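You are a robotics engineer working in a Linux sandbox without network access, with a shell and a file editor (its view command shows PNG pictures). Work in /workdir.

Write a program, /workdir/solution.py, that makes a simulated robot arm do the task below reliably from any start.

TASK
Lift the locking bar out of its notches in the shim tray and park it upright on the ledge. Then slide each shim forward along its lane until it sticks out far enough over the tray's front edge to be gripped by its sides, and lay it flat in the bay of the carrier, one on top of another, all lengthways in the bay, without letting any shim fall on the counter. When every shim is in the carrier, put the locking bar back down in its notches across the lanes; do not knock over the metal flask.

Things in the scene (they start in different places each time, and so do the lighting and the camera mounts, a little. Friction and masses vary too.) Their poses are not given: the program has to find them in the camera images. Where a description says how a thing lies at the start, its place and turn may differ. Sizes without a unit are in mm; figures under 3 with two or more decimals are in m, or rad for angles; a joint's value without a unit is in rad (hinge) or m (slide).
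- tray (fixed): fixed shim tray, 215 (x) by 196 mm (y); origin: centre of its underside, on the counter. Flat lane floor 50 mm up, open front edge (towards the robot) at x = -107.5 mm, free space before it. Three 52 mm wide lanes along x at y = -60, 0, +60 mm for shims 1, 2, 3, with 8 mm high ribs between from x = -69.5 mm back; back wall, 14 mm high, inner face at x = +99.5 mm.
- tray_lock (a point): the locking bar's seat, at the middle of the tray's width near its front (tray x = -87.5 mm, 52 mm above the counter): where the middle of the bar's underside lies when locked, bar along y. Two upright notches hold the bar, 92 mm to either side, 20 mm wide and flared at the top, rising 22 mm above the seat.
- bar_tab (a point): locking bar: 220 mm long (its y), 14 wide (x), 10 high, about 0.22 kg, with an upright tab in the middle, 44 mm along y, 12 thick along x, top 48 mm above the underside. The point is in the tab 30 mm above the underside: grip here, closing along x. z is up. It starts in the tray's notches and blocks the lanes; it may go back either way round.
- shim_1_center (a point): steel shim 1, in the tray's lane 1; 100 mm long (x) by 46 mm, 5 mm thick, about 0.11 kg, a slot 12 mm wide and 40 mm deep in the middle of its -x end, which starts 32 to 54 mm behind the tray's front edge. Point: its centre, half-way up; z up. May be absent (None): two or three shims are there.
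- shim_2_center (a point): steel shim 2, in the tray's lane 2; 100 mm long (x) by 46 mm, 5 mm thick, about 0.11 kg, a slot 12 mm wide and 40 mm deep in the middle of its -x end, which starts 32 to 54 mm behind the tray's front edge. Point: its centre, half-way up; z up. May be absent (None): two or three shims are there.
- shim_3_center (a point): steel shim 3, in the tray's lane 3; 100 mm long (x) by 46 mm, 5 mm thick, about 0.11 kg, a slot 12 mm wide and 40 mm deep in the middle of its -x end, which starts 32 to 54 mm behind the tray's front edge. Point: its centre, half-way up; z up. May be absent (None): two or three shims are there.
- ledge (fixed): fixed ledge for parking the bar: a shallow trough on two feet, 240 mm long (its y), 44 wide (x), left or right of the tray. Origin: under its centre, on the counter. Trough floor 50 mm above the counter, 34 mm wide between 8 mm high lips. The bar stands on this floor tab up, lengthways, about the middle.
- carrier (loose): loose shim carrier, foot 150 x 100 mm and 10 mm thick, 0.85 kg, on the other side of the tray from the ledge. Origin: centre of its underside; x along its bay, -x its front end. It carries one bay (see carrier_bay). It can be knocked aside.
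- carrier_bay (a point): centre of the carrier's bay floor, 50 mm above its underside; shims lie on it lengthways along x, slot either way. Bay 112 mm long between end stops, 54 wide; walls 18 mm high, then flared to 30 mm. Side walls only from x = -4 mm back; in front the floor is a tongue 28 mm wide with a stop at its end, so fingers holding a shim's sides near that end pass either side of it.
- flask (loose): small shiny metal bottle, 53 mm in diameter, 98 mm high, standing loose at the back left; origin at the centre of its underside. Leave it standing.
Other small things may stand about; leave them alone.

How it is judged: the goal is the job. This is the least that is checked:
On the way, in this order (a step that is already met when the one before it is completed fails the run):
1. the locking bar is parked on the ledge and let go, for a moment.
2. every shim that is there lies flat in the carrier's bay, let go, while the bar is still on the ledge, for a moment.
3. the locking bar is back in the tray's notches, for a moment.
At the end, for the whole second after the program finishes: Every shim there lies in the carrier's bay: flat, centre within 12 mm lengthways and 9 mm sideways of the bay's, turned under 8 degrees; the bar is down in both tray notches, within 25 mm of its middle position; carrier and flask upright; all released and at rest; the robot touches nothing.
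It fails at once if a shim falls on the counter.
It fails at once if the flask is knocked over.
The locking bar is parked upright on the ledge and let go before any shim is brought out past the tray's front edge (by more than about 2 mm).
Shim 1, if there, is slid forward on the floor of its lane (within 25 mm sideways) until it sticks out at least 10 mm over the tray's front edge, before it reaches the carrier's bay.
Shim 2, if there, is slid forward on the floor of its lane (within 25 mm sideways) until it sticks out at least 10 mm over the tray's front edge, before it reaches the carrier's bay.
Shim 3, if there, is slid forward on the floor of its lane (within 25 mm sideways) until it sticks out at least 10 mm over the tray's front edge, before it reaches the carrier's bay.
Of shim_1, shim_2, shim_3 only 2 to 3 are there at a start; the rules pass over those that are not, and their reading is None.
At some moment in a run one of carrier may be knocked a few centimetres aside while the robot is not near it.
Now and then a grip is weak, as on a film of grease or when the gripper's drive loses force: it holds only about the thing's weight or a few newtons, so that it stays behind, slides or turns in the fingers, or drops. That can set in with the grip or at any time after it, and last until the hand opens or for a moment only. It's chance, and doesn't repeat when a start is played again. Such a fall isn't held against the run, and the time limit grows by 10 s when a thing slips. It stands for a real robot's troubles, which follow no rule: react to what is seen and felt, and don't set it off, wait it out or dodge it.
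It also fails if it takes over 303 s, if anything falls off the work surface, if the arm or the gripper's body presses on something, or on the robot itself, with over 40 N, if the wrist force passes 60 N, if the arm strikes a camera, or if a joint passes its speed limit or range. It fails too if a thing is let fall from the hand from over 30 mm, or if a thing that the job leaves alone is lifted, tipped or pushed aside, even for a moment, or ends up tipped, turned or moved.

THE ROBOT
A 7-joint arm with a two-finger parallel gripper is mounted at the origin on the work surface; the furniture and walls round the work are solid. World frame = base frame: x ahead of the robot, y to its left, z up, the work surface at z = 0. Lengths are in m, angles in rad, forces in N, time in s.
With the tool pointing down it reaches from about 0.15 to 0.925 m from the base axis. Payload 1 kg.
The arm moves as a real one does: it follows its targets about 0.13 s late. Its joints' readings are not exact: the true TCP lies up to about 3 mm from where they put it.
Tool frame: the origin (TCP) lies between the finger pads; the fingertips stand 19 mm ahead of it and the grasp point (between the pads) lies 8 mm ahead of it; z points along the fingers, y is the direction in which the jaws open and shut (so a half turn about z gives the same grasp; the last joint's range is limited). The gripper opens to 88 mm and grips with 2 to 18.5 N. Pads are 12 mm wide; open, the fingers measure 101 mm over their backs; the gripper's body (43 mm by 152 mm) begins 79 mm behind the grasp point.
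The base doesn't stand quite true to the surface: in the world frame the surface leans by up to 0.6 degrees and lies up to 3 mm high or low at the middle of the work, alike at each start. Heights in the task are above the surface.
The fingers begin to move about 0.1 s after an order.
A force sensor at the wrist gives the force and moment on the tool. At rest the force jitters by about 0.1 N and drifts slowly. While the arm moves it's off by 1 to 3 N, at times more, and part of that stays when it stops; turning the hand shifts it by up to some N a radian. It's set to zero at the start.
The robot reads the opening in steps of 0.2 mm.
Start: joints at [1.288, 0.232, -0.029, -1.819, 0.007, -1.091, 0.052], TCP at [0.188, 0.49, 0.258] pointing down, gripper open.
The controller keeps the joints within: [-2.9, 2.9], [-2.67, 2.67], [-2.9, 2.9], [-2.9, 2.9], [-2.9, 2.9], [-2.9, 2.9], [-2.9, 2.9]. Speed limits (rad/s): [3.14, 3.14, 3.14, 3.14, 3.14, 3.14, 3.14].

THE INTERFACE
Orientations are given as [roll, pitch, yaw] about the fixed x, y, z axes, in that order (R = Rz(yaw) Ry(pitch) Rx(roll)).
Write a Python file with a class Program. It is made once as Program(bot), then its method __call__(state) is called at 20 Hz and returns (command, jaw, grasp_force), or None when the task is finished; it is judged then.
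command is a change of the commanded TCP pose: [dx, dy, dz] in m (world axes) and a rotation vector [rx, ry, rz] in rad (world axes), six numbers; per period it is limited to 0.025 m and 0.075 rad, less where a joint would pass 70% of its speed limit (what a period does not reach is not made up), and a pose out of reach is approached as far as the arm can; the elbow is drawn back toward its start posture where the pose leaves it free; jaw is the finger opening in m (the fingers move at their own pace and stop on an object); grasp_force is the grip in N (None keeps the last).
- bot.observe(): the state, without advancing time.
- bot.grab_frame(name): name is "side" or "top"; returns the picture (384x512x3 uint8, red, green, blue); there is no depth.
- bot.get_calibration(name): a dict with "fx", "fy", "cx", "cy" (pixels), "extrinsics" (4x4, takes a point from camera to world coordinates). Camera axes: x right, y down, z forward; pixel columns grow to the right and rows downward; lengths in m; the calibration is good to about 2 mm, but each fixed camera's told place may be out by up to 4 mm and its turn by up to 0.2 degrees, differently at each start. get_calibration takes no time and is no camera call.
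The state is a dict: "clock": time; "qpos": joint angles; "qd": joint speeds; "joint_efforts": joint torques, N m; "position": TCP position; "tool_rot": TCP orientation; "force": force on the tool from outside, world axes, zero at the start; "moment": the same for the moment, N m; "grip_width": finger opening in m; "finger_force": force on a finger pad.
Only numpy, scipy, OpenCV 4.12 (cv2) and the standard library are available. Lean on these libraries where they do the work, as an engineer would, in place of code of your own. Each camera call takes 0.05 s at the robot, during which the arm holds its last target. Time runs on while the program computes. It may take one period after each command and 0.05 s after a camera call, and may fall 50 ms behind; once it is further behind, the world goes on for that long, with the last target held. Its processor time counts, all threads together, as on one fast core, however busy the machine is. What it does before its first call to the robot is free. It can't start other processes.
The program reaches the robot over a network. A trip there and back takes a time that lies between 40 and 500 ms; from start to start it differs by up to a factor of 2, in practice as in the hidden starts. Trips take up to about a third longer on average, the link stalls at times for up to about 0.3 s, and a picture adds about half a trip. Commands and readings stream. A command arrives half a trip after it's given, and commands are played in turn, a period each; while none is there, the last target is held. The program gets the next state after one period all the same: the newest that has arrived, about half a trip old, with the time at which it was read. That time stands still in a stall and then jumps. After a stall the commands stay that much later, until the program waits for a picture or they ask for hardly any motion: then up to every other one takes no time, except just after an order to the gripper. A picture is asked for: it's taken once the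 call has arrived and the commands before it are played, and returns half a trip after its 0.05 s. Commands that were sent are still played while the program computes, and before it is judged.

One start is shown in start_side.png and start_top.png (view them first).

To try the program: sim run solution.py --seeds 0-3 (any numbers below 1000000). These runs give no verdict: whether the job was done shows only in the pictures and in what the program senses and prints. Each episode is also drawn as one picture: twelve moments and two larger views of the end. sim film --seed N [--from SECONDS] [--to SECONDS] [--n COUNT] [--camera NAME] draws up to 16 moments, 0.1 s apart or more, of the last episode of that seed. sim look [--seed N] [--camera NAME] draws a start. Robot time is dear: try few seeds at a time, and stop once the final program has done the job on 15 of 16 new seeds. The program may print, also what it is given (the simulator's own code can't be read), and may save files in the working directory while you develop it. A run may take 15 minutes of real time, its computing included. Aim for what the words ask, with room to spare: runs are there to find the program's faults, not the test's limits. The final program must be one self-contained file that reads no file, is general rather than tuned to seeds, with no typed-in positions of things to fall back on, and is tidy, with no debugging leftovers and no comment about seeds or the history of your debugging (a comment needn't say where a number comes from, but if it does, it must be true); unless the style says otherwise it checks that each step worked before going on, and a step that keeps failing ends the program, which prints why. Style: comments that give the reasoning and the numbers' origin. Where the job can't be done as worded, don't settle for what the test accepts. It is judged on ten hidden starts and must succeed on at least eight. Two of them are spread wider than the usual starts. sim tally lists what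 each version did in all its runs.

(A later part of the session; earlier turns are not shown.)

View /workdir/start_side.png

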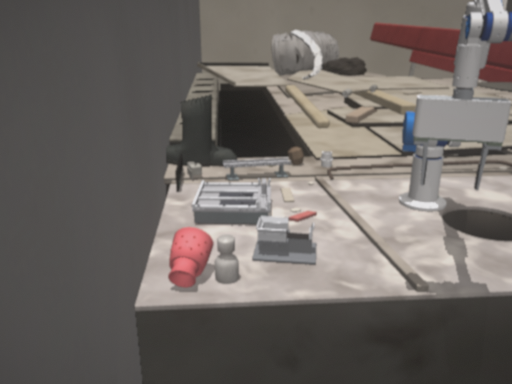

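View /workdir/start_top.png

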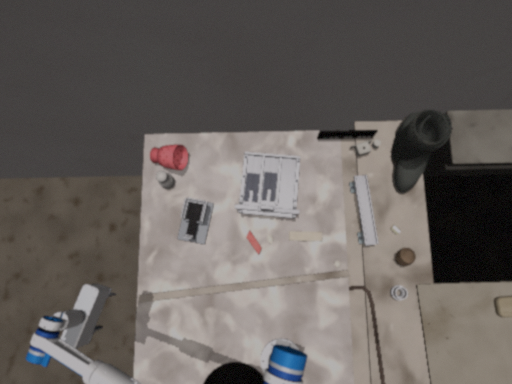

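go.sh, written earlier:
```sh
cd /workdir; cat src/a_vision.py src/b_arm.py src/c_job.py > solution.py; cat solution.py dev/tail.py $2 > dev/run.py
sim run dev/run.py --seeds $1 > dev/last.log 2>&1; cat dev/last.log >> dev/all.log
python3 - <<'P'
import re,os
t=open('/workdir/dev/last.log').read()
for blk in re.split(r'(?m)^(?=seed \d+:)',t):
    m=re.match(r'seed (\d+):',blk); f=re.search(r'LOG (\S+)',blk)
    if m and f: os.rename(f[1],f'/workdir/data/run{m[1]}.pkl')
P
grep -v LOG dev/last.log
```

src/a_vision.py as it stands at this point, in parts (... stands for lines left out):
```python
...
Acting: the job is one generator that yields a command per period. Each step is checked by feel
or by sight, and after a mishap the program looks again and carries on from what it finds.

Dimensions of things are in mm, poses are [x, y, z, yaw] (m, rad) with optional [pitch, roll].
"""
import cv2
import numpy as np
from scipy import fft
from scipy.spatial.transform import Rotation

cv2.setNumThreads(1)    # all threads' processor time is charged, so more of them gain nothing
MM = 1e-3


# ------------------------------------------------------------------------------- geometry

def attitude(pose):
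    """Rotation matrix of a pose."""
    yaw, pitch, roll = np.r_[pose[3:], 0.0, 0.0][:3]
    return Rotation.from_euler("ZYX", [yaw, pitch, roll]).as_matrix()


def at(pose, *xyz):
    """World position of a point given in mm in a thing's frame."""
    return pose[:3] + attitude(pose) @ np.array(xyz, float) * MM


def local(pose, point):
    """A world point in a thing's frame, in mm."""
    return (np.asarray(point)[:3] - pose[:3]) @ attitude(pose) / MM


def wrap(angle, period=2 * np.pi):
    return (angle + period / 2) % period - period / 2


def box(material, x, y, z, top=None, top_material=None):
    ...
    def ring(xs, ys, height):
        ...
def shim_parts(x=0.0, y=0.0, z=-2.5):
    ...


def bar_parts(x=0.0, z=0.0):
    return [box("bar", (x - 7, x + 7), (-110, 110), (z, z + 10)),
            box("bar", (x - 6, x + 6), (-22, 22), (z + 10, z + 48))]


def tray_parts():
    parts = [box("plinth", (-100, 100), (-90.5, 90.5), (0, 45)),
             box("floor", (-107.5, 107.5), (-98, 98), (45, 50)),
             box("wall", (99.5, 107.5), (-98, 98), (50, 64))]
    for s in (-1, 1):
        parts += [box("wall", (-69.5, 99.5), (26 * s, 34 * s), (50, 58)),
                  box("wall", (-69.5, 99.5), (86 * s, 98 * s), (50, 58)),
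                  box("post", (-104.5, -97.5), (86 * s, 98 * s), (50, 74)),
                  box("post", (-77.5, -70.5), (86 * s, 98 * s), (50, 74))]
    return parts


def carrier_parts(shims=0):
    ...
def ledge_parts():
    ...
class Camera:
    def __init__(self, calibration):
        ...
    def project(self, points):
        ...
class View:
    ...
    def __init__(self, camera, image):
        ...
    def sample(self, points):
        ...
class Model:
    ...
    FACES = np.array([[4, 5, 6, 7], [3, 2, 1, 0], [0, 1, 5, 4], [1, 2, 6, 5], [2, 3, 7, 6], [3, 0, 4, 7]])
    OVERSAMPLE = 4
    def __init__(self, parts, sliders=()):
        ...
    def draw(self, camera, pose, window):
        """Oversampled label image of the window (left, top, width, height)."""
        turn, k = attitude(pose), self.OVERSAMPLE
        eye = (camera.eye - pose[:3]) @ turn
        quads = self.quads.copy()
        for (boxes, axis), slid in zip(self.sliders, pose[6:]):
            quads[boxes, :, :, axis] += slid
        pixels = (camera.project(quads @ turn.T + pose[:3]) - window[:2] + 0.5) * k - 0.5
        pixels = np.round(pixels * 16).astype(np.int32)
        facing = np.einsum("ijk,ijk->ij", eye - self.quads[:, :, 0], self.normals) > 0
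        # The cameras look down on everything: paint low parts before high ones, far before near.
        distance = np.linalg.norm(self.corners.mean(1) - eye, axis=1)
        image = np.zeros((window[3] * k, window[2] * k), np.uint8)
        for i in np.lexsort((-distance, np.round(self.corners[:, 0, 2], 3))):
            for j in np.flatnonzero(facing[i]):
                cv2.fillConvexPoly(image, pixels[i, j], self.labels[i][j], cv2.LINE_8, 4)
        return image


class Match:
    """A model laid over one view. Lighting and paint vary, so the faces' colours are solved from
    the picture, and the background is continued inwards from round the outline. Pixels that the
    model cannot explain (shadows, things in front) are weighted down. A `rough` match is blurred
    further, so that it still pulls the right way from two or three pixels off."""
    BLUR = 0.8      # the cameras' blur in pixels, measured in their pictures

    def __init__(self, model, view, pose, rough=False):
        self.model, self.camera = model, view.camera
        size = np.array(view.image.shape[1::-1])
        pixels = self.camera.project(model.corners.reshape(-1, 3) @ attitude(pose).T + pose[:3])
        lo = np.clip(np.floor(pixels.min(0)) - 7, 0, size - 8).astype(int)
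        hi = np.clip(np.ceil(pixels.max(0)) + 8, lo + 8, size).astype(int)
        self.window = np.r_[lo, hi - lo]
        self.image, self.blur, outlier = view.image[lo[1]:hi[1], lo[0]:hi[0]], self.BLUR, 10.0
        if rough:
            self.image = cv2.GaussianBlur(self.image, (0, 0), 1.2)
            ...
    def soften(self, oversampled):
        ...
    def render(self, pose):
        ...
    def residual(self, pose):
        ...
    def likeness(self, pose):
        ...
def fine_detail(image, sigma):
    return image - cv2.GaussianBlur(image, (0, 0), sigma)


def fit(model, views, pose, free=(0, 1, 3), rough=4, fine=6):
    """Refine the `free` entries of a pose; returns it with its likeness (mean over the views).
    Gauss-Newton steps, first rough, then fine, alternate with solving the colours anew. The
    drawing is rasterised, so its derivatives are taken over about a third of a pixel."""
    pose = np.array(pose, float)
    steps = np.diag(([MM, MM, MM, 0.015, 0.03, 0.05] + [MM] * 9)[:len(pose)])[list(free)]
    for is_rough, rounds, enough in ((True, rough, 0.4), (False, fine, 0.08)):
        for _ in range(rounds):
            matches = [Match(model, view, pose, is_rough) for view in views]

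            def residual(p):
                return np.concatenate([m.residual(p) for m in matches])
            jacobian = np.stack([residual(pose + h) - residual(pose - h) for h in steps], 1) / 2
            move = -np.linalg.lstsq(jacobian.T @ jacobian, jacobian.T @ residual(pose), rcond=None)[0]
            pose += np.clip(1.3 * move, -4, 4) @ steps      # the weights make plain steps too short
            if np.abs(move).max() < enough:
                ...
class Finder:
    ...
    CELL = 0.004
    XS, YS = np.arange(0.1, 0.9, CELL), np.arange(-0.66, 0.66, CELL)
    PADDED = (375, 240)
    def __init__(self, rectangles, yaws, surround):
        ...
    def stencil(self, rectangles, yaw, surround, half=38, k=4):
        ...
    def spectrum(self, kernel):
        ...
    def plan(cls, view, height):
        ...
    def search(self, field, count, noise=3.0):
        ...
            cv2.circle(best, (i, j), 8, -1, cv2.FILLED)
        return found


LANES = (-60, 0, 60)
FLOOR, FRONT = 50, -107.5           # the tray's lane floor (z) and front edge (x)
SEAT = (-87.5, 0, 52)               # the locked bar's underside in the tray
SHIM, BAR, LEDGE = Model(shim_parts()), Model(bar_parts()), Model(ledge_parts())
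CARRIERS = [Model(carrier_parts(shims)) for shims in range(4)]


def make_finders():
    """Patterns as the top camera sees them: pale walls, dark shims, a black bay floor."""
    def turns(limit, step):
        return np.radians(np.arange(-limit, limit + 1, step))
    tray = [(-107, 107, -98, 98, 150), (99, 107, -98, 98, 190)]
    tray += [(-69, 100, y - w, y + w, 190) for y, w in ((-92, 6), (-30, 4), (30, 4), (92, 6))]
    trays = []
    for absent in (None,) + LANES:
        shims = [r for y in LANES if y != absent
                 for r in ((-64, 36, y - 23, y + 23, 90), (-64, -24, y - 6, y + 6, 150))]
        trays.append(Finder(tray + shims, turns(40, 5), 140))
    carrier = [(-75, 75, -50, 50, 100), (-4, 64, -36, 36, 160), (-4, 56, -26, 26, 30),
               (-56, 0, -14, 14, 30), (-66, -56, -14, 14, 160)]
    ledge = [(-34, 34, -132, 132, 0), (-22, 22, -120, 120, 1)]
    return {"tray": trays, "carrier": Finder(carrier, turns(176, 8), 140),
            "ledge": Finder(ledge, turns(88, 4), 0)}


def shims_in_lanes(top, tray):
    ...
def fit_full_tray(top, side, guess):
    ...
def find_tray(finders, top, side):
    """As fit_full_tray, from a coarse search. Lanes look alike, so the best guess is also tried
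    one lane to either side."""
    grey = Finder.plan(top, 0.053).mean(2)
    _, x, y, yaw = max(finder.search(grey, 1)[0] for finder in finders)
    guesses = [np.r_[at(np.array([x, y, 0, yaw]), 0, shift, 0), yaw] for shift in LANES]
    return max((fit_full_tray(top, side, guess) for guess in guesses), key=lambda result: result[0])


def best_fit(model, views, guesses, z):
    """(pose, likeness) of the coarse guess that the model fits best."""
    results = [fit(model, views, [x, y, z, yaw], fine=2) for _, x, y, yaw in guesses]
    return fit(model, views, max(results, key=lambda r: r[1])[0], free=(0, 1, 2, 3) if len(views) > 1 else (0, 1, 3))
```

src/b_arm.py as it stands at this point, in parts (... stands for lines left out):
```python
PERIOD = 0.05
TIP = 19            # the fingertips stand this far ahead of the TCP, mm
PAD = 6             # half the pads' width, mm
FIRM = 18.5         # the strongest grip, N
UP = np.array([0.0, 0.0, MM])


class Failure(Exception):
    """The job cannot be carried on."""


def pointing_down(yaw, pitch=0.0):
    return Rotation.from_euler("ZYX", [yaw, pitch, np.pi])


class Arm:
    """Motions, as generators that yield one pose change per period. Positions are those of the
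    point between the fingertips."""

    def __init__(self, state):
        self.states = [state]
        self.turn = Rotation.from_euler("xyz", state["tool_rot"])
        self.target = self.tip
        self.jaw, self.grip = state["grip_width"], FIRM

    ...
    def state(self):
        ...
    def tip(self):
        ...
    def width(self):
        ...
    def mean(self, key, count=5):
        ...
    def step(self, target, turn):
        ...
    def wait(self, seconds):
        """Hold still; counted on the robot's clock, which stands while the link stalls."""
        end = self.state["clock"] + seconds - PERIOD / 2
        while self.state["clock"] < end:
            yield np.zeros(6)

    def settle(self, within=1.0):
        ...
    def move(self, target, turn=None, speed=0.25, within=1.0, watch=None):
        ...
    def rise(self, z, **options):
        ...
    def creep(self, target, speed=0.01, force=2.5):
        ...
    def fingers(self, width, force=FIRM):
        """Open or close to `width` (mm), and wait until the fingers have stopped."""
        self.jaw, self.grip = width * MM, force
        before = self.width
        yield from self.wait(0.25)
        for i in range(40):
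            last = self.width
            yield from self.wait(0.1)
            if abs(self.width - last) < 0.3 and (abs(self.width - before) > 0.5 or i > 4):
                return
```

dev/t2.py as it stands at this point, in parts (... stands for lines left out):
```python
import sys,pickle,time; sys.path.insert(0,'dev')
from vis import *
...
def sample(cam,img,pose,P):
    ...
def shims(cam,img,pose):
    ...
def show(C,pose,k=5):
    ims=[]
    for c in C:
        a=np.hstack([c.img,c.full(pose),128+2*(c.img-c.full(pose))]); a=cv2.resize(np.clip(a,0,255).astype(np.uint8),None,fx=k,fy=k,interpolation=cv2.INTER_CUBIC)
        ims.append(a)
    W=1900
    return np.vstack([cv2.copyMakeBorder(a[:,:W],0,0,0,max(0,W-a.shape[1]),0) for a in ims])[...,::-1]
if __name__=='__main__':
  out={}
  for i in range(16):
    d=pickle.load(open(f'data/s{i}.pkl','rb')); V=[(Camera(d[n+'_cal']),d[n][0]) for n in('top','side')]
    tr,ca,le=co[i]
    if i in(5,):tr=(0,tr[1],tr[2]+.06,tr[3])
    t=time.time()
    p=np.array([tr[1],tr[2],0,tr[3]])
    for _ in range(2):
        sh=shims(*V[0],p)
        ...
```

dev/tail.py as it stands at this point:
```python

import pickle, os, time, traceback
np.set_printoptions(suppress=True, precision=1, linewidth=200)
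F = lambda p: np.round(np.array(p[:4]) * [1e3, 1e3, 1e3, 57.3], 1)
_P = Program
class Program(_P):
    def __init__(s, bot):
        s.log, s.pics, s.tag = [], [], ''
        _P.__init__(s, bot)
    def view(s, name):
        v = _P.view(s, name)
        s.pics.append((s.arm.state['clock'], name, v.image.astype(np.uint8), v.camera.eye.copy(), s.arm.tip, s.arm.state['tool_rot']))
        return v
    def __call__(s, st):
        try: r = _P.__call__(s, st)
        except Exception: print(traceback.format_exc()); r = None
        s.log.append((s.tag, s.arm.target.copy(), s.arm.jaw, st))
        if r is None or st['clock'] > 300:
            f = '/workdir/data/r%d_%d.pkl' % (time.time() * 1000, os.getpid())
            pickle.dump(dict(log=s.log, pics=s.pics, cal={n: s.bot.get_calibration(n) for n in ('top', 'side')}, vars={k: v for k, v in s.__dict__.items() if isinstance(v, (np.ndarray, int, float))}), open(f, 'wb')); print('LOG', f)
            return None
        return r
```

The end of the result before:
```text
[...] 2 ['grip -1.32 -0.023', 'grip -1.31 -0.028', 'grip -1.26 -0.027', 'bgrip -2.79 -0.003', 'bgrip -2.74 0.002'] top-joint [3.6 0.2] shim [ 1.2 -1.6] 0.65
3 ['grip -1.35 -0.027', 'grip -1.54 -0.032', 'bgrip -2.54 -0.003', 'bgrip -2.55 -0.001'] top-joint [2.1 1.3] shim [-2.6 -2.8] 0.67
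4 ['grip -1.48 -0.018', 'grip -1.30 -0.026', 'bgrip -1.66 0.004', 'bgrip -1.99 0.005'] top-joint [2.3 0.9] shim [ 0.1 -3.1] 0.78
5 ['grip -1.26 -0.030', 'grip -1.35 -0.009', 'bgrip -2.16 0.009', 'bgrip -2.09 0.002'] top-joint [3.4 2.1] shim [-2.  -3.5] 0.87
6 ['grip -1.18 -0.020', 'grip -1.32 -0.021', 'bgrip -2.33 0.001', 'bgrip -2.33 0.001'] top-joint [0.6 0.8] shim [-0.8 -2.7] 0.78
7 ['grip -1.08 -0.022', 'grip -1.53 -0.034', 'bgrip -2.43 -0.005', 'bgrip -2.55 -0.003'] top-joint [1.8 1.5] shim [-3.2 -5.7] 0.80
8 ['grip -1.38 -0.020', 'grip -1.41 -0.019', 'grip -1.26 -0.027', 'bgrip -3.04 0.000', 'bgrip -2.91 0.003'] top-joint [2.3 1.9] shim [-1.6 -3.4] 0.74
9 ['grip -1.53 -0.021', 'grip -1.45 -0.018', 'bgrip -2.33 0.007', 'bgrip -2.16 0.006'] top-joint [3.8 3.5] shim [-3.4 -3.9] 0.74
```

```bash
cd /workdir; python3 - <<'E'
s=open('src/a_vision.py').read()
s=s.replace("from scipy import fft\n","from scipy import fft\nfrom scipy.optimize import linprog\n")
s=s.replace('''    yaw, pitch, roll = np.r_[pose[3:], 0.0, 0.0][:3]
    return Rotation.from_euler("ZYX", [yaw, pitch, roll]).as_matrix()
''','''    return Rotation.from_euler("ZYX", np.r_[pose[3:], 0.0, 0.0][:3]).as_matrix()
''')
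s=s.replace('''def local(pose, point):
    """A world point in a thing's frame, in mm."""
    return (np.asarray(point)[:3] - pose[:3]) @ attitude(pose) / MM
''','''def pose_at(pose, *xyz):
    """The pose of something at that point, turned like the thing."""
    return np.r_[at(pose, *xyz), pose[3:6]]


def local(pose, points):
    """World points in a thing's frame, in mm."""
    return (points[..., :3] - pose[:3]) @ attitude(pose) / MM
''')
s=s.replace('''def tray_parts():''','''def fallen_bar_parts():
    """The bar lying on its side, with its tab pointing along x."""
    return [box("bar", (0, 10), (-110, 110), (0, 14)), box("bar", (10, 48), (-22, 22), (1, 13))]


def tray_parts():''')
s=s.replace('''        return image


class Match:''','''        return image

    def heights(self, pose, points):
        """Height of the model's upper side at world points; -inf beside it."""
        xy, tops = local(pose, points)[:, None, :2] * MM, self.corners[:, 4:]
        over = ((xy >= tops[:, 0, :2]) & (xy <= tops[:, 2, :2])).all(-1)
        return np.where(over, tops[:, 0, 2] + pose[2], -np.inf).max(1)

    def underside(self):
        """Points on the boxes' lower faces, kept 2.5 mm in from the edges so that a small error
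        of place does not put them on a neighbouring wall."""
        points = []
        for lo, hi in self.corners[:, [0, 2]]:
            spans = [np.linspace(a + 2.5 * MM, b - 2.5 * MM, int((b - a) / (4 * MM)) + 2)
                     for a, b in zip(lo[:2], hi[:2])]
            points += [(x, y, lo[2]) for x in spans[0] for y in spans[1]]
        return np.array(points)


class Match:''')
s=s.replace('''SHIM, BAR, LEDGE = Model(shim_parts()), Model(bar_parts()), Model(ledge_parts())
''','''TRAY, LEDGE, SHIM = Model(tray_parts()), Model(ledge_parts()), Model(shim_parts())
BAR, FALLEN_BAR = Model(bar_parts()), Model(fallen_bar_parts())
''')
s=s.replace('''    return {"tray": trays, "carrier": Finder(carrier, turns(176, 8), 140),
            "ledge": Finder(ledge, turns(88, 4), 0)}''','''    shim = [(-60, 60, -33, 33, 0), (-50, 50, -23, 23, 1), (-50, -10, -6, 6, 0)]
    bar = [(-20, 20, -120, 120, 0), (-7, 7, -110, 110, 1)]
    return {"tray": trays, "carrier": Finder(carrier, turns(176, 8), 140),
            "ledge": Finder(ledge, turns(88, 4), 0), "shim": Finder(shim, turns(176, 8), 0),
            "bar": Finder(bar, turns(90, 3), 0)}''')
s=s.replace("np.r_[at(np.array([x, y, 0, yaw]), 0, shift, 0), yaw]","pose_at(np.array([x, y, 0, yaw]), 0, shift, 0)")
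s=s[:s.index("def best_fit")]+'''def best_fit(model, views, guesses, z):
    """(pose, likeness) from the coarse guess that is best by its own score and by the model."""
    def merit(guess):
        pose, likeness = fit(model, views, [guess[1], guess[2], z, guess[3]], fine=2)
        return guess[0] + likeness, pose
    return fit(model, views, max(map(merit, guesses), key=lambda m: m[0])[1], free=(0, 1, 2, 3))


def along_ray(camera, pose, z):
    """The pose moved to height z without moving in this camera's picture."""
    ray = pose[:3] - camera.eye
    return np.r_[camera.eye + ray * (z - camera.eye[2]) / ray[2], pose[3:]]


def come_to_rest(model, pose, ground):
    """The height and tilt at which a thing would lie on ground(points): the lowest place for its
    middle that keeps its underside above the ground, which is a linear program. Slopes cost a
    little, so that a thing on a narrow support stays level."""
    underside = model.underside()
    points = underside @ attitude(pose).T + pose[:3]
    middle = points.mean(0)
    lever = (points - middle)[:, :2]
    rise, *slopes = linprog([1] + [2 * MM] * 4, -np.c_[np.ones(len(lever)), lever, -lever],
                            points[:, 2] - ground(points), bounds=[(None, None)] + [(0, 0.6)] * 4).x
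    tilt = Rotation.from_rotvec(np.arctan([slopes[1] - slopes[3], slopes[2] - slopes[0], 0]))
    turn = tilt * Rotation.from_matrix(attitude(pose))
    return np.r_[middle + [0, 0, rise] - turn.apply(underside.mean(0)), turn.as_euler("ZYX")]


def fit_fallen(model, views, pose, ground):
    """(pose, likeness) of a thing lying on the ground. The top view gives its place and turn;
    its height and tilt, which the pictures hardly show, follow from what is under it."""
    for rough, fine in ((3, 0), (1, 2), (0, 3)):
        rested = come_to_rest(model, pose, ground)
        pose = np.r_[along_ray(views[0].camera, pose, rested[2])[:3], rested[3:]]
        pose, _ = fit(model, views[:1], pose, rough=rough, fine=fine)
    return fit(model, views, pose, rough=0, fine=0)


def shim_shade(view, shim):
    """Brightness of the solid half of a shim."""
    return float(np.median(view.sample(np.array([[at(shim, x, y, 2.5) for x in range(0, 41, 8)]
                                                 for y in (-10, 0, 10)]))))


def droop(side, before, pivot, yaw, shade):
    """How far (degrees) the held shim hangs down from its pivot between the pads. Where it truly
    is, the side view is as dark as a shim, and darker than `before` unless that was dark too."""
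    def darkness(view, points):
        return np.clip((1.45 - view.sample(points).mean(2) / shade) / 0.3, -1, 1)
    angles, scores = np.arange(0, 101, 4), []
    for angle in angles:
        shim = np.r_[pivot, yaw, np.radians(angle)]
        points = np.array([[at(shim, x, y, 0) for x in range(24, 68, 4)] for y in (-14, 0, 14)])
        now, then = darkness(side, points), darkness(before, points)
        scores.append(np.mean(np.where(now > 0, now * (0.65 - 0.35 * then), now)))
    scores = np.array(scores)
    return angles[np.argmax(scores > scores.max() - 0.1)]      # the least that explains the picture
'''
open('src/a_vision.py','w').write(s)
E
cat > src/b_arm.py <<'E'


# ------------------------------------------------------------------------------------ arm

PERIOD = 0.05
TIP = 19            # the fingertips stand this far ahead of the TCP, mm
PAD = 6             # half the pads' width, mm
FIRM = 18.5         # the strongest grip, N
UP = np.array([0.0, 0.0, MM])


class Failure(Exception):
    """The job cannot be carried on."""


class Dropped(Exception):
    """The fingers have closed on what they were holding: it is gone."""


class Arm:
    """Motions, as generators that yield one pose change per period. Positions are those of the
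    point between the fingertips. The hand's bearing is [yaw, lean x, lean y]: it points down, is
    turned to that yaw and is then leant by that rotation vector. Bearings are interpolated entry
    by entry, so the wrist never takes a short cut through the end of its range."""

    def __init__(self, state):
        self.states = [state]
        self.target = self.tip
        self.bearing = self.bearing_of(Rotation.from_euler("xyz", state["tool_rot"]).as_matrix() * [1, -1, -1])
        self.jaw, self.grip = state["grip_width"], FIRM
        self.held_width = None      # mm, while something is carried

    @staticmethod
    def bearing_of(axes):
        """The bearing that points down the z of these axes, with the jaws closing along their y."""
        lean = Rotation.align_vectors([axes[:, 2]], [[0, 0, 1]])[0]
        x, y, _ = lean.inv().apply(axes[:, 0])
        return np.r_[np.arctan2(y, x), lean.as_rotvec()[:2]]

    @staticmethod
    def turn_of(bearing):
        return Rotation.from_rotvec([*bearing[1:], 0]) * Rotation.from_euler("ZX", [bearing[0], np.pi])

    def facing(self, pose, quarter=False, either_way=True):
        """The bearing whose jaws close along a thing's y, or with `quarter` along its x. Of the
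        two ways round it takes the nearer that keeps the wrist well inside its range, whose
        middle is where the yaw equals the direction from the base."""
        bearing, middle = self.bearing_of(attitude(pose)), np.arctan2(pose[1], pose[0])
        yaws = middle + wrap(bearing[0] + quarter * np.pi / 2 - middle + np.array([0, np.pi * either_way]))
        bearing[0] = min(yaws, key=lambda yaw: (abs(yaw - middle) > 2.2, abs(yaw - self.bearing[0])))
        return bearing

    @property
    def state(self):
        return self.states[-1]

    @property
    def tip(self):
        return self.state["position"] + Rotation.from_euler("xyz", self.state["tool_rot"]).apply(TIP * UP)

    @property
    def width(self):
        return self.state["grip_width"] / MM

    def step(self, target, bearing=None):
        bearing = self.bearing if bearing is None else bearing
        old, new = self.turn_of(self.bearing), self.turn_of(bearing)
        shift = (target - new.apply(TIP * UP)) - (self.target - old.apply(TIP * UP))
        self.target, self.bearing = target, bearing
        return np.r_[shift, (new * old.inv()).as_rotvec()]

    def wait(self, seconds):
        """Hold still; counted on the robot's clock, which stands while the link stalls."""
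        end = self.state["clock"] + seconds - PERIOD / 2
        while self.state["clock"] < end:
            yield np.zeros(6)

    def feel(self):
        """The wrist force at rest. Its zero moves with the hand's bearing, so it only ever serves
        for comparing with another reading at the same bearing."""
        yield from self.wait(0.3)
        return np.mean([state["force"] for state in self.states[-5:]], 0)

    def move(self, target, bearing=None, speed=0.25, within=1.5):
        """A straight move that starts and ends gently, at a mean `speed` or 0.8 rad/s. It then
        waits for the lagging arm to come `within` so many mm, unless that is None."""
        start, first = self.target, self.bearing
        spin = np.zeros(3) if bearing is None else bearing - first
        distance = np.linalg.norm(target - start)
        seconds = max(distance / speed, np.linalg.norm(spin) / 0.8, np.sqrt(5 * distance), 0.15)
        for time in np.linspace(0, 1, int(seconds / PERIOD) + 2)[1:]:
            share = (3 - 2 * time) * time ** 2
            yield self.step(start + share * (target - start), first + share * spin)
        for _ in range(30 if within else 0):
            yield from self.wait(PERIOD)
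            if np.linalg.norm(self.tip - target) < within * MM and np.abs(self.state["qd"]).max() < 0.05:
                break

    def rise(self, z, within=10):
        """Go straight up to height z, if below it."""
        if self.target[2] < z - MM:
            yield from self.move(np.r_[self.target[:2], z], within=within)

    def follow(self, points, speed):
        """Run through a chain of points at a steady speed."""
        points = np.array([self.target, *points])
        run = np.r_[0, np.cumsum(np.linalg.norm(np.diff(points, axis=0), axis=1))]
        for s in np.linspace(0, run[-1], int(run[-1] / speed / PERIOD) + 2)[1:]:
            yield self.step(np.array([np.interp(s, run, column) for column in points.T]))

    def creep(self, target, speed, force=3.0, zero=None):
        """Move slowly towards `target` until something pushes back with `force` (the reading
        wanders by about 1 N in slow moves). Returns where the fingertips then were, or None.
        The arm presses ever harder while its target lies beyond an obstacle, so the target is not
        let far ahead, stands still when the link stalls, and is taken back on contact."""
        if zero is None:
            zero = yield from self.feel()
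        way = (target - self.target) / np.linalg.norm(target - self.target)
        deadline = self.state["clock"] + np.linalg.norm(target - self.target) / speed * 1.5 + 2
        while self.state["clock"] < deadline:
            left, ahead = (target - self.target) @ way, (self.target - self.tip) @ way
            if (zero - self.state["force"]) @ way > force:
                touched = self.tip
                yield self.step(self.target - way * ahead)
                return touched
            if left < 1e-6 and ahead < 0.7 * MM:
                break
            stalled = self.state["clock"] == self.states[-2]["clock"]
            hold = stalled or ahead > max(0.4 * speed, 4 * MM)
            yield self.step(self.target + way * (0.0 if hold else min(left, speed * PERIOD)))
        return None

    def fingers(self, width, force=FIRM):
        """Open or close to `width` (mm), and wait until the fingers have stopped."""
        self.jaw, self.grip, self.held_width = width * MM, force, None
        before = self.width
        for count in range(30):
            last = self.width
            yield from self.wait(0.15)
            if abs(self.width - last) < 0.3 and (abs(self.width - before) > 1 or count > 5):
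                break

    def grasp(self, width, force=FIRM):
        """Close the fingers; true if they hold something `width` mm wide, which is then watched."""
        yield from self.fingers(0, force)
        if abs(self.width - width) < 2:
            self.held_width = self.width
        return self.held_width is not None
E
cat > src/c_job.py <<'E'


# ------------------------------------------------------------------------------------ job

TRAVEL = 0.125      # m: fingertip height that clears the flask (98 mm) and all that is lower
HOVER = 0.165       # m: a shim hanging straight down (71 mm) still clears the carrier (80 mm)
LOOKOUT = np.array([0.25, 0.0, 0.17])   # the arm here hides nothing from either camera
BAR_GRIP = 17       # fingertips above the bar's underside; puts the grasp point at 28 mm
TAB_TOP = 48
OVERHANG = 41       # the slot puts a shim's centre of mass 53.5 mm from that end: 12 mm to spare
SHIM_GRIP = -21     # along the shim: pads 6 mm clear of the tray's edge, 11 mm of the bay's walls
SHIM_DEPTH = 3.5    # fingertips below the shim; deeper, they would hold it high off the stack
BAY_FLOOR = 50
TRIES = 5


class Program:
    def __init__(self, bot):
        self.finders = make_finders()
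        self.bot, self.arm = bot, None
        self.cameras = {name: Camera(bot.get_calibration(name)) for name in ("top", "side")}
        self.tray = self.ledge = self.carrier = None    # poses, in the arm's own readings
        self.waiting = []           # poses of the shims not yet begun
        self.stowed = 0             # shims in the bay
        self.shades = None          # a shim's brightness in the top and the side view
        self.views = None           # the latest top and side view with the arm out of the way
        self.job = self.run()

    def __call__(self, state):
        if self.arm is None:
            self.arm = Arm(state)
        arm = self.arm
        arm.states.append(state)
        try:
            if arm.held_width is not None and arm.width < arm.held_width - 4:
                arm.held_width = None
                command = self.job.throw(Dropped())
            else:
                command = next(self.job)
        except StopIteration:
            return None
        return command, arm.jaw, arm.grip

    def say(self, text):
        print(f"{self.arm.state['clock']:5.1f} s: {text}")

    def run(self):
        try:
            bar = yield from self.survey()
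            bar = yield from self.move_bar(bar, pose_at(self.ledge, 0, 0, 50), "on the ledge", 6)
            while self.waiting:
                yield from self.stow_shim(self.waiting.pop(0))
            yield from self.move_bar(bar, pose_at(self.tray, *SEAT), "in its notches", 2.5)
            self.say("done")
        except Failure as reason:
            self.say(f"stopped: {reason}")
        self.arm.held_width = None
        yield from self.arm.rise(TRAVEL + 0.02, within=2)

    # ---- looking

    def view(self, name):
        return View(self.cameras[name], self.bot.grab_frame(name))

    def travel(self, target, bearing, height=TRAVEL, speed=0.25, within=1.5):
        """Up, across and, if the target is lower, down to it."""
        yield from self.arm.rise(height)
        above = np.r_[target[:2], max(target[2], height)]
        if above[2] > target[2] + MM:
            yield from self.arm.move(above, bearing, speed, within=4)
        yield from self.arm.move(target, bearing, speed, within=within)

    def look(self, height=TRAVEL):
        """Withdraw, take both pictures and find the carrier anew. Returns a plan of how much has
        changed since the last look."""
        yield from self.travel(LOOKOUT, np.zeros(3), height, within=5)
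        before, self.views = self.views, [self.view("top"), self.view("side")]
        self.find_carrier()
        change = np.abs(Finder.plan(self.views[0], 0.03) - Finder.plan(before[0], 0.03)).max(2)
        return np.minimum(change, 25)       # any clear change counts alike, on dark or on light

    def find_carrier(self):
        guesses = self.finders["carrier"].search(Finder.plan(self.views[0], 0.053).mean(2), 2)
        if self.carrier is not None:
            guesses.append((guesses[0][0], *self.carrier[[0, 1, 3]]))
        carrier, likeness = best_fit(CARRIERS[self.stowed], self.views, guesses, self.tray[2])
        if likeness < 0.45:     # the carrier scores about 0.75, other things up to 0.4
            raise Failure("the carrier cannot be seen")
        if self.carrier is not None and np.linalg.norm(carrier[:2] - self.carrier[:2]) > 8 * MM:
            self.say("the carrier has been moved")
        self.carrier = carrier

    def counter(self, points):
        return np.full(len(points), self.tray[2])

    def ground(self, points):
        """Height of whatever a thing could lie on."""
        things = [(TRAY, self.tray), (LEDGE, self.ledge), (CARRIERS[self.stowed], self.carrier)]
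        things += [(SHIM, shim) for shim in self.waiting]
        return np.max([self.counter(points)] + [model.heights(pose, points) for model, pose in things], 0)

    def resting_poses(self, model, guess):
        """(pose, likeness) for each way a thing seen from the top at `guess` may lie: flat on the
        counter, or propped on what stands there, low down or high up."""
        trials = ((self.counter, 0), (self.ground, 20), (self.ground, 65))
        return [fit_fallen(model, self.views, along_ray(self.cameras["top"], guess, z * MM), ground)
                for ground, z in trials]

    # ---- the scene at the start

    def survey(self):
        """Find everything, in the arm's own readings. Returns the bar's pose."""
        self.views = top, side = [self.view("top"), self.view("side")]
        likeness, by_top, by_side, shims = find_tray(self.finders["tray"], top, side)
        if likeness < 0.6:      # the tray scores about 0.85
            raise Failure("the tray and its shims cannot be seen")
        self.tray = tray = yield from self.feel_tray(np.r_[(by_top[0] + by_side[0]) / 2, by_top[1], 0, by_top[3]])
        top.camera.eye += tray[:3] - by_top[:3]
        side.camera.eye += tray[:3] - by_side[:3]

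        # The middle shim goes first, which frees the lane with most room for laying a shim back.
        self.waiting = [pose_at(tray, shims[lane], lane, FLOOR + 2.5) for lane in sorted(shims, key=abs)]
        self.shades = [np.median([shim_shade(view, shim) for shim in self.waiting]) for view in self.views]
        self.find_carrier()

        # The ledge is bluer than the counter, and stands on the side away from the carrier.
        plan = Finder.plan(top, 0.053)
        carrier_side = np.sign(local(tray, self.carrier)[1])
        guesses = [g for g in self.finders["ledge"].search(plan[..., 2] - plan[..., 0], 6, noise=1.5)
                   if local(tray, np.array([g[1], g[2], 0]))[1] * carrier_side < -120][:3]
        self.ledge, likeness = best_fit(LEDGE, self.views, guesses, tray[2]) if guesses else (None, 0)
        if likeness < 0.4:
            raise Failure("the ledge cannot be seen")
        self.ledge[2] = tray[2]     # the counter's lean is less than the error of its seen height
        self.say(f"found the tray with {len(shims)} shims, the carrier and the ledge")
        return pose_at(tray, SEAT[0], by_top[6] / MM, SEAT[2])

    def feel_tray(self, tray):
        """Correct the tray's seen pose, which may be 10 mm out, by touching its floor, its back
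        wall and a rib, all in the bare part behind the shims."""
        arm = self.arm
        arm.jaw = 0.0
        yield from self.travel(at(tray, 73, 0, FLOOR + 9), arm.facing(tray, either_way=False))
        floor = yield from arm.creep(at(tray, 73, 0, FLOOR - 12), 0.008)
        if floor is None:
            raise Failure("the tray's floor is not where it was seen")
        tray[2] = floor[2] - FLOOR * MM
        yield from arm.move(at(tray, 80, 0, FLOOR + 4))
        wall = yield from arm.creep(at(tray, 108, 0, FLOOR + 4), 0.012)
        if wall is None:
            raise Failure("the tray's back wall is not where it was seen")
        tray = pose_at(tray, local(tray, wall)[0] + PAD - 99.5, 0, 0)
        yield from arm.move(at(tray, 75, 0, FLOOR + 20), within=5)
        for _ in range(3):
            # The arm gives way sideways, so pinching the 8 mm rib draws the hand onto its middle.
            yield from arm.fingers(44)
            yield from arm.move(at(tray, 75, 30, FLOOR + 20), within=3)
            yield from arm.creep(at(tray, 75, 30, FLOOR + 3), 0.025)
            yield from arm.fingers(0, 12)
            yield from arm.wait(0.15)
            pinched, rib = abs(arm.width - 8) < 1, arm.tip
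            yield from arm.fingers(40)
            if pinched:
                return pose_at(tray, 0, local(tray, rib)[1] - 30, 0)
        raise Failure("the tray's rib is not where it was seen")

    # ---- the bar

    def move_bar(self, bar, goal, where, tolerance):
        """Stand the bar at `goal`, its height right to `tolerance` mm. Returns its pose there."""
        arm = self.arm
        for _ in range(TRIES):
            try:
                yield from self.carry_bar(bar, goal)
            except Dropped:
                self.say("the bar slipped out of the fingers")
            # Let go over its goal or its old place, the bar is most likely standing just there.
            near = [p for p in (goal, bar) if np.linalg.norm(arm.tip[:2] - p[:2]) < 12 * MM]
            height = (yield from self.feel_tab(near[0])) if near else None
            if height is not None and near[0] is goal and abs(height) < tolerance:
                self.say(f"the bar is {where}")
                return pose_at(goal, 0, 0, height)
            if height is not None and abs(height) < 6:
                bar = pose_at(near[0], 0, 0, height)
            else:
                bar = yield from self.recover_bar()
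        raise Failure(f"the bar could not be put {where}")

    def carry_bar(self, bar, goal):
        """One try, which ends with the bar let go: at its goal, or where it was if the grip failed."""
        arm = self.arm
        yield from arm.rise(TRAVEL)
        arm.jaw = 44 * MM
        yield from self.travel(at(bar, 0, 0, TAB_TOP + 12), arm.facing(bar, quarter=True))
        blocked = yield from arm.creep(at(bar, 0, 0, BAR_GRIP), 0.035)
        empty = yield from arm.feel()
        if blocked is not None or not (yield from arm.grasp(12)):
            self.say("the fingers missed the bar's tab")
            return (yield from arm.fingers(44))
        yield from arm.move(arm.target + 12 * UP, speed=0.03)
        if (empty - (yield from arm.feel()))[2] < 1.1:      # half the bar's weight
            self.say("the bar stayed behind")
            yield from arm.creep(arm.target - 12 * UP, 0.015, 4)
            return (yield from arm.fingers(44))
        # Low and slow, so that a bar that does fall has a fair chance of staying upright.
        yield from self.travel(at(goal, 0, 0, 72), arm.facing(goal, quarter=True), goal[2] + 0.072, speed=0.15)
        # It may have slid down in the fingers, so the whole way down is felt. The final 5 N take
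        # its weight and level it, if it has tilted.
        loaded = yield from arm.feel()
        yield from arm.creep(at(goal, 0, 0, BAR_GRIP + 7), 0.03, 4, loaded)
        yield from arm.creep(at(goal, 0, 0, BAR_GRIP - 12), 0.008, 5, loaded)
        yield from arm.fingers(44)

    def feel_tab(self, place):
        """Touch the tab's top: how far (mm) above `place` the bar stands, or None if no tab is there."""
        arm = self.arm
        yield from arm.rise(at(place, 0, 0, TAB_TOP + 26)[2], within=3)
        yield from arm.fingers(0)
        yield from arm.move(at(place, 0, 0, TAB_TOP + 26))
        zero = yield from arm.feel()
        top = yield from arm.creep(at(place, 0, 0, TAB_TOP + 5), 0.02, zero=zero)
        if top is None:
            top = yield from arm.creep(at(place, 0, 0, TAB_TOP - 9), 0.008, zero=zero)
        yield from arm.move(at(place, 0, 0, TAB_TOP + 26), within=10)
        return None if top is None else local(place, top)[2] - TAB_TOP

    def recover_bar(self):
        """Find the bar wherever it has fallen, and stand it up if need be. Returns its pose."""
        change = np.zeros(1)
        for _ in range(3):
            change = np.maximum(change, (yield from self.look()))
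            guesses = [np.array([x, y, 0.03, yaw]) for _, x, y, yaw in self.finders["bar"].search(change, 3)]
            ways = [(BAR, 0), (FALLEN_BAR, 0), (FALLEN_BAR, np.pi)]
            found = [(likeness, model, pose) for guess in guesses for model, turn in ways
                     for pose, likeness in self.resting_poses(model, guess + [0, 0, 0, turn])]
            likeness, model, pose = max(found, key=lambda f: f[0])
            if likeness < 0.35:
                raise Failure("the bar cannot be seen")
            if model is BAR:
                self.say("found the bar standing")
                return pose
            self.say("found the bar on its side")
            yield from self.right_bar(pose)
        raise Failure("the bar could not be stood up")

    def right_bar(self, fallen):
        """Pinch the tab's two edges lightly near its top and raise it: the bar swings in the fingers
        to hang nearly upright, and falls onto its base when set down within 26 degrees of that."""
        arm = self.arm
        yield from arm.rise(TRAVEL)
        arm.jaw = 66 * MM
        yield from self.travel(at(fallen, 39, 0, 30), arm.facing(fallen))
        if (yield from arm.creep(at(fallen, 39, 0, -4), 0.012)) is not None:
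            yield from arm.move(arm.target + UP)
        yield from arm.fingers(0, 2.5)
        angles = np.radians(np.arange(10, 91, 10))
        start = local(fallen, arm.target)
        yield from arm.follow([at(fallen, 39 * np.cos(a), 0, start[2] + 42 * np.sin(a)) for a in angles], 0.03)
        yield from arm.wait(0.5)
        yield from arm.creep(arm.target - 20 * UP, 0.008, 1.5)
        yield from arm.fingers(66, 2.5)
        arm.grip = FIRM

    # ---- the shims

    def stow_shim(self, shim):
        """Do what the shim's present place calls for, look, and repeat until it is in the bay."""
        for _ in range(2 * TRIES):
            lane, seated = self.lane_of(shim), False
            if lane is not None and local(self.tray, shim)[0] > FRONT - OVERHANG + 53:
                shim = yield from self.push_shim(shim, lane)
            else:
                try:
                    seated = yield from self.carry_shim(shim)
                except Dropped:
                    self.say("the shim slipped out of the fingers")
            shim = self.find_shim((yield from self.look()), shim)
            if shim is None or self.in_bay(shim):
                # A shim on top of others changes nothing in the picture: that takes feel.
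                if not seated and not (yield from self.stack_has_grown()):
                    raise Failure("a shim is neither in the bay nor to be seen")
                self.stowed += 1
                self.say(f"{self.stowed} in the bay")
                return
        raise Failure("a shim could not be put in the bay")

    def lane_of(self, shim):
        """The y of the lane in which the shim lies flat, or None."""
        x, y, z = local(self.tray, shim)
        lane = min(LANES, key=lambda centre: abs(centre - y))
        square = abs(wrap(shim[3] - self.tray[3], np.pi)) < 0.15
        return lane if square and abs(y - lane) < 8 and abs(z - FLOOR - 2.5) < 3 and x < 34 else None

    def in_bay(self, shim):
        x, y, z = local(self.carrier, shim)
        square = abs(wrap(shim[3] - self.carrier[3], np.pi)) < 0.12
        return square and abs(x) < 9 and abs(y) < 7 and z < BAY_FLOOR + 5 * self.stowed + 8

    def find_shim(self, change, expected):
        """The pose of the shim being handled: where expected, else among what has changed."""
        top = self.views[0]

        def plausible(pose):
            known = any(np.linalg.norm(pose[:2] - other[:2]) < 10 * MM for other in self.waiting)
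            return not known and 0.6 < shim_shade(top, pose) / self.shades[0] < 1.3

        def changed(pose):
            cells = [(at(pose, x, y, 0)[:2] - [Finder.XS[0], Finder.YS[0]]) / Finder.CELL
                     for x in range(-40, 41, 10) for y in (-14, 14)]
            return cv2.remap(change, np.float32([cells]), None, cv2.INTER_LINEAR).mean() > 12

        pose, likeness = fit(SHIM, [top], expected)
        if likeness > 0.6 and plausible(pose) and np.linalg.norm(pose[:2] - expected[:2]) < 15 * MM:
            return pose
        darkening = change * (Finder.plan(top, 0.03).mean(2) < 1.4 * self.shades[0])
        guesses = [np.array([x, y, 0.03, yaw]) for _, x, y, yaw in self.finders["shim"].search(darkening, 3)]
        found = [f for guess in guesses if changed(guess) for turn in (0, np.pi)
                 for f in self.resting_poses(SHIM, guess + [0, 0, 0, turn]) if f[1] > 0.35 and plausible(f[0])]
        return max(found, key=lambda f: f[1])[0] if found else None

    def push_shim(self, shim, lane):
        """Push from behind, with the fingers apart to keep the shim square and their tips just
        clear of the floor. Returns where it should then be."""
        arm, tray = self.arm, self.tray
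        behind, end = local(tray, shim)[0] + 50 + PAD + 8, FRONT - OVERHANG + 100 + PAD
        yield from arm.rise(TRAVEL)
        arm.jaw = 16 * MM
        yield from self.travel(at(tray, behind, lane, FLOOR + 16), arm.facing(tray, either_way=False))
        if (yield from arm.creep(at(tray, behind, lane, FLOOR + 1.8), 0.015)) is not None:
            return shim
        yield from arm.move(at(tray, end, lane, FLOOR + 1.8), speed=0.045, within=1)
        yield from arm.move(at(tray, end + 4, lane, FLOOR + 10), within=None)
        return np.r_[at(tray, end - PAD - 50, lane, FLOOR + 2.5), shim[3]]

    def end_to_grip(self, shim):
        """The shim's pose, turned so that the end to be gripped is at -x: the end with more room
        for the fingers or, if they are alike, the one nearer the robot."""
        def merit(pose):
            beside = np.array([at(pose, SHIM_GRIP + x, y * s, -2.5)
                               for x in (-PAD, PAD) for y in (26, 32, 38) for s in (-1, 1)])
            room = (beside[:, 2] - self.ground(beside)).min() / MM
            return min(room, 4) - local(pose, np.zeros(3))[0] / 1000
        turned = Rotation.from_matrix(attitude(shim) * [-1, -1, 1]).as_euler("ZYX")
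        return max(shim, np.r_[shim[:3], turned], key=merit)

    def held_droop(self, side):
        arm = self.arm
        return droop(side, self.views[1], arm.tip + (SHIM_DEPTH + 2.5) * UP, arm.bearing[0], self.shades[1])

    def carry_shim(self, shim):
        """One try, which ends with the shim let go. True if it was felt to seat in the bay."""
        arm = self.arm
        shim = self.end_to_grip(shim)
        yield from arm.rise(TRAVEL)
        arm.jaw = 64 * MM
        above = at(shim, SHIM_GRIP, 0, 0) + attitude(shim)[:, 2] * max(0.09 - shim[2], 0.02)
        yield from self.travel(above, arm.facing(shim, either_way=False))
        zero = yield from arm.feel()
        touched = yield from arm.creep(at(shim, SHIM_GRIP, 0, 6), 0.035, zero=zero)
        if touched is None:
            touched = yield from arm.creep(at(shim, SHIM_GRIP, 0, -2.5 - SHIM_DEPTH), 0.012, zero=zero)
        if touched is not None:     # on whatever the shim lies on
            yield from arm.move(arm.target + 0.7 * UP)
        empty, start = (yield from arm.feel()), arm.target
        if not (yield from arm.grasp(46)):
            self.say("the fingers missed the shim")
            yield from arm.fingers(64)
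            return False
        yield from arm.move(start + 28 * UP, speed=0.04)
        weight = (empty - (yield from arm.feel()))[2]       # about 1.1 N
        if weight < 0.5 or self.lane_of(shim) is not None and self.held_droop(self.view("side")) > 12:
            self.say("the shim did not come up level: putting it down for a new grip")
            yield from arm.creep(start, 0.02, 5)
            yield from arm.fingers(64)
            return False
        if (yield from self.hover_over_bay()) and (yield from self.lower_into_bay()):
            yield from arm.fingers(62)
            return True
        self.say("the shim has turned in the fingers or will not seat: laying it back on the tray")
        yield from self.lay_back()
        return False

    def hover_over_bay(self):
        """Bring the shim over the bay; true if it is still nearly level. The carrier may have been
        knocked since the last look; with the hand over it, only the side camera can tell."""
        arm = self.arm
        for _ in range(2):
            over = np.r_[at(self.carrier, SHIM_GRIP, 0, 0)[:2], HOVER]
            yield from self.travel(over, arm.facing(self.carrier, either_way=False), HOVER)
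            side = self.view("side")
            seen, likeness = fit(CARRIERS[self.stowed], [side], self.carrier)
            if likeness > 0.5 and np.linalg.norm(seen[:2] - self.carrier[:2]) < 6 * MM:
                break
            believed = self.carrier
            yield from self.look(HOVER)
            if np.linalg.norm(believed[:2] - self.carrier[:2]) < 3 * MM:
                continue
        return self.held_droop(side) < 26

    def lower_into_bay(self):
        """Feel the way down; true if the shim comes to lie on the stack. One that droops a little
        touches early and is pressed level; one that touches more than 40 mm up hangs too steeply."""
        arm, level = self.arm, BAY_FLOOR + 5 * self.stowed
        loaded = yield from arm.feel()
        early = yield from arm.creep(at(self.carrier, SHIM_GRIP, 0, level + 8), 0.04, 2, loaded)
        if early is not None and local(self.carrier, early)[2] > level + 40:
            return False
        seat = yield from arm.creep(at(self.carrier, SHIM_GRIP, 0, level - 12), 0.009, 5, loaded)
        # The fingertips may land on the shim below, and the carrier's height is good to 3 mm.
        return seat is not None and local(self.carrier, seat)[2] < level + 6

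    def lay_back(self):
        """Lay a hanging shim flat in the emptied middle lane: set its low end down, then bring the
        hand down in an arc about that end. The arc is drawn out a fifth longer than the shim
        needs, so that the end is always dragged and never jams. It ends in front of the ribs."""
        arm, tray = self.arm, self.tray
        length, end = 50 - SHIM_GRIP, SEAT[0]
        start = end + 1.2 * length
        yield from self.travel(np.r_[at(tray, start, 0, 0)[:2], HOVER], arm.facing(tray, either_way=False), HOVER)
        yield from arm.creep(at(tray, start, 0, FLOOR + 14), 0.025, 1.8)
        height = max(local(tray, arm.target)[2] - FLOOR, 15) + 6        # of the pivot between the pads
        radius = max(length, height)
        angles = np.linspace(np.arcsin(height / radius), np.arcsin(18 / radius), 12)
        run = np.cos(angles) - np.cos(angles[0])
        yield from arm.follow([at(tray, start + (end - start) * r / run[-1], 0, FLOOR + radius * np.sin(a) - 6)
                               for a, r in zip(angles, run)], 0.035)
        yield from arm.creep(at(tray, end, 0, FLOOR - 3), 0.008, 4)
        yield from arm.fingers(62)

    def stack_has_grown(self):
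        """Measure the stack by touch, against the carrier's 10 mm foot."""
        arm, heights = self.arm, []
        for x, y, z in ((-45, 36, 10), (15, 0, BAY_FLOOR + 5 * self.stowed + 5)):
            yield from arm.rise(TRAVEL)
            arm.jaw = 0.0
            yield from self.travel(at(self.carrier, x, y, 90), arm.facing(self.carrier, either_way=False))
            touched = yield from arm.creep(at(self.carrier, x, y, z + 8), 0.035)
            if touched is None:
                touched = yield from arm.creep(at(self.carrier, x, y, z - 12), 0.008)
            if touched is None:
                return False
            heights.append(touched[2] / MM - z)
        return abs(heights[1] - heights[0]) < 2.5
E
python3 - <<'E'
s=open('/workdir/src/c_job.py').read()
s=s.replace('''            believed = self.carrier
            yield from self.look(HOVER)
            if np.linalg.norm(believed[:2] - self.carrier[:2]) < 3 * MM:
                continue
        return self.held_droop(side) < 26
''','''            if not looked_again:
                yield from self.look(HOVER)
        return self.held_droop(side) < 26
''').replace('''        for _ in range(2):
            over = np.r_''','''        for looked_again in (False, True):
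            over = np.r_''')
open('/workdir/src/c_job.py','w').write(s)
s=open('/workdir/dev/tail.py').read()
s=s.replace("    def __call__(s, st):","""    def held_droop(s, side):
        r = _P.held_droop(s, side); s.say('  droop %d' % r); return r
    def feel_tab(s, place):
        r = yield from _P.feel_tab(s, place); s.say('  tab %s' % (r if r is None else round(r, 1))); return r
    def find_shim(s, change, expected):
        r = _P.find_shim(s, change, expected)
        s.say('  shim ' + ('None' if r is None else 'tray %s carrier %s ang %s' % (local(s.tray, r), local(s.carrier, r), np.degrees(r[3:]))))
        return r
    def recover_bar(s):
        r = yield from _P.recover_bar(s); s.say('  bar %s %s' % (r[:3] * 1e3, np.degrees(r[3:]))); return r
    def lower_into_bay(s):
        r = yield from _P.lower_into_bay(s); s.say('  seat %s' % (local(s.carrier, s.arm.tip) - [0, 0, 50 + 5 * s.stowed])); return r
    def __call__(s, st):""")
open('/workdir/dev/tail.py','w').write(s)
E
bash dev/go.sh 10-13 | grep -v drawn
```

```text
seed 10: ran (176.17 s, 8.25 s of it while the program computed)
  peaks (forces smoothed over 0.04 s; joint_speed as a share of its limit): {'wrist_N': 12.25, 'joint_speed': 0.43}
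  printed:
     15.9 s: found the tray with 2 shims, the carrier and the ledge
     38.4 s:   tab -2.1
     38.4 s: the bar is on the ledge
     47.8 s:   shim tray [-97.6 -59.4  52.5] carrier [  89.5 -399.2   49.5] ang [0.3]
     55.7 s:   droop 48
     55.7 s: the shim did not come up level: putting it down for a new grip
     60.5 s: the carrier has been moved
     60.5 s:   shim tray [-97.2 -58.8  52.5] carrier [  32.  -458.7   49.3] ang [0.1]
     68.9 s:   droop 4
     73.4 s:   droop 0
     78.3 s:   seat [-20.7   0.3  -3.5]
     82.9 s:   shim tray [-193.   390.3   64.8] carrier [ 5.8 -0.4 61.5] ang [ 12.4 -10.   -2.8]
     91.7 s: the fingers missed the shim
     96.6 s: the carrier has been moved
     96.6 s:   shim tray [-184.9  364.2   55.4] carrier [ 7.9 -1.5 52.5] ang [26.4  0.  -0. ]
    103.2 s: the fingers missed the shim
    107.9 s:   shim None
    122.4 s: 1 in the bay
    132.6 s:   shim tray [-97.3  61.4  52.5] carrier [   5.1 -315.2   50.1] ang [0.4]
    140.5 s:   droop 0
    144.0 s:   droop 0
    148.6 s:   seat [-20.6   0.1  -1.4]
    153.1 s:   shim None
    153.1 s: 2 in the bay
    173.9 s:   tab -0.1
    173.9 s: the bar is in its notches
    173.9 s: done
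seed 11: ran (124.77 s, 5.94 s of it while the program computed)
  peaks (forces smoothed over 0.04 s; joint_speed as a share of its limit): {'wrist_N': 11.4, 'joint_speed': 0.46}
  printed:
     15.9 s: found the tray with 2 shims, the carrier and the ledge
     39.7 s:   tab -2.3
     39.7 s: the bar is on the ledge
     49.1 s: the carrier has been moved
     49.1 s:   shim tray [-97.3  -1.2  52.5] carrier [ -16.1 -401.7   51.2] ang [5.6]
     57.2 s:   droop 0
     60.6 s:   droop 0
     65.3 s:   seat [-20.7   0.4  -1.8]
     70.2 s:   shim None
     70.2 s: 1 in the bay
     80.7 s:   shim tray [-97.3  59.4  52.5] carrier [ -11.9 -341.    50.8] ang [6.2]
     88.6 s:   droop 0
     91.5 s:   droop 0
     96.1 s:   seat [-20.3   0.8  -2. ]
    101.0 s:   shim None
    101.0 s: 2 in the bay
    122.8 s:   tab -0.1
    122.8 s: the bar is in its notches
    122.8 s: done
seed 12: ran (226.78 s, 12.53 s of it while the program computed)
  peaks (forces smoothed over 0.04 s; joint_speed as a share of its limit): {'wrist_N': 20.5, 'joint_speed': 0.48}
  printed:
     15.9 s: found the tray with 3 shims, the carrier and the ledge
     38.3 s:   tab -2.2
     38.3 s: the bar is on the ledge
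     47.0 s: the carrier has been moved
     47.0 s:   shim tray [-98.5  -0.8  52.5] carrier [ -12.8 -382.2   51.4] ang [-6.1]
     54.9 s:   droop 0
     58.0 s:   droop 0
     62.9 s:   seat [-20.7   0.4  -1.8]
     68.0 s:   shim tray [-168.   377.3   52.8] carrier [ 9.6  2.6 52.5] ang [12.3  0.  -0. ]
     79.5 s:   droop 0
     82.8 s:   seat [-19.    0.6  11.3]
     82.8 s: the shim has turned in the fingers or will not seat: laying it back on the tray
     98.2 s:   shim tray [-76.   -1.7  52.5] carrier [  13.  -388.    51.3] ang [-8.7  0.   0. ]
    107.1 s:   shim tray [-98.6  -2.2  52.5] carrier [  -9.2 -383.2   51.3] ang [-6.4]
    114.7 s:   droop 0
    117.9 s:   droop 0
    122.7 s:   seat [-20.8   0.3  -1.9]
    127.5 s:   shim tray [-171.7  373.9   63. ] carrier [ 7.1  0.8 62.7] ang [ 11.  -11.2   4.8]
    138.2 s:   droop 8
    141.4 s:   seat [-19.7   1.1  14.6]
    141.4 s: the shim has turned in the fingers or will not seat: laying it back on the tray
    156.4 s:   shim tray [-73.6  -0.7  52.5] carrier [  15.4 -387.6   51.3] ang [-8.6  0.   0. ]
    165.4 s:   shim tray [-98.5  -1.3  52.5] carrier [  -8.8 -382.3   51.3] ang [-5.9]
    173.1 s:   droop 0
    176.2 s:   droop 0
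    181.0 s:   seat [-20.8   0.3  -1.9]
    185.9 s:   shim tray [-171.4  374.    62.3] carrier [ 7.3  0.7 62. ] ang [ 10.6 -10.9   1.9]
    196.8 s:   droop 8
    200.1 s:   seat [-20.    0.7  13.5]
    200.1 s: the shim has turned in the fingers or will not seat: laying it back on the tray
    215.3 s:   shim tray [-73.9  -1.   52.5] carrier [  15.  -387.8   51.3] ang [-8.1  0.   0. ]
    224.4 s:   shim tray [-98.5  -1.4  52.5] carrier [  -8.8 -382.4   51.3] ang [-5.9]
    224.4 s: stopped: a shim could not be put in the bay
seed 13: stopped at 107.42 s: the force at the wrist passed 60 N (107.42 s, 7.01 s of it while the program computed)
  peaks (forces smoothed over 0.04 s; joint_speed as a share of its limit): {'wrist_N': 65.04, 'joint_speed': 0.43}
  printed:
     16.3 s: found the tray with 2 shims, the carrier and the ledge
     40.3 s:   tab -2.2
     40.3 s: the bar is on the ledge
     49.4 s:   shim tray [-97.9   0.6  52.5] carrier [  78.2 -215.    50.9] ang [0.3]
     56.8 s:   droop 0
     61.1 s: the carrier has been moved
     63.3 s:   droop 0
     68.2 s:   seat [-20.9   0.4  -3.5]
     71.4 s:   shim tray [-119.1  185.2   54.6] carrier [ 6.7  2.5 52.5] ang [-9.  0.  0.]
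     71.4 s: 1 in the bay
     81.4 s:   shim tray [-98.4 -60.5  52.5] carrier [  74.6 -235.7   51.2] ang [-2.4]
     88.8 s:   droop 4
     91.2 s:   droop 0
     95.8 s:   seat [-20.6   0.3  -2.4]
     99.0 s:   shim tray [-456.8   46.3    2.5] carrier [-299.5 -197.8   -0.2] ang [-168.3    0.     0. ]
4 run
```

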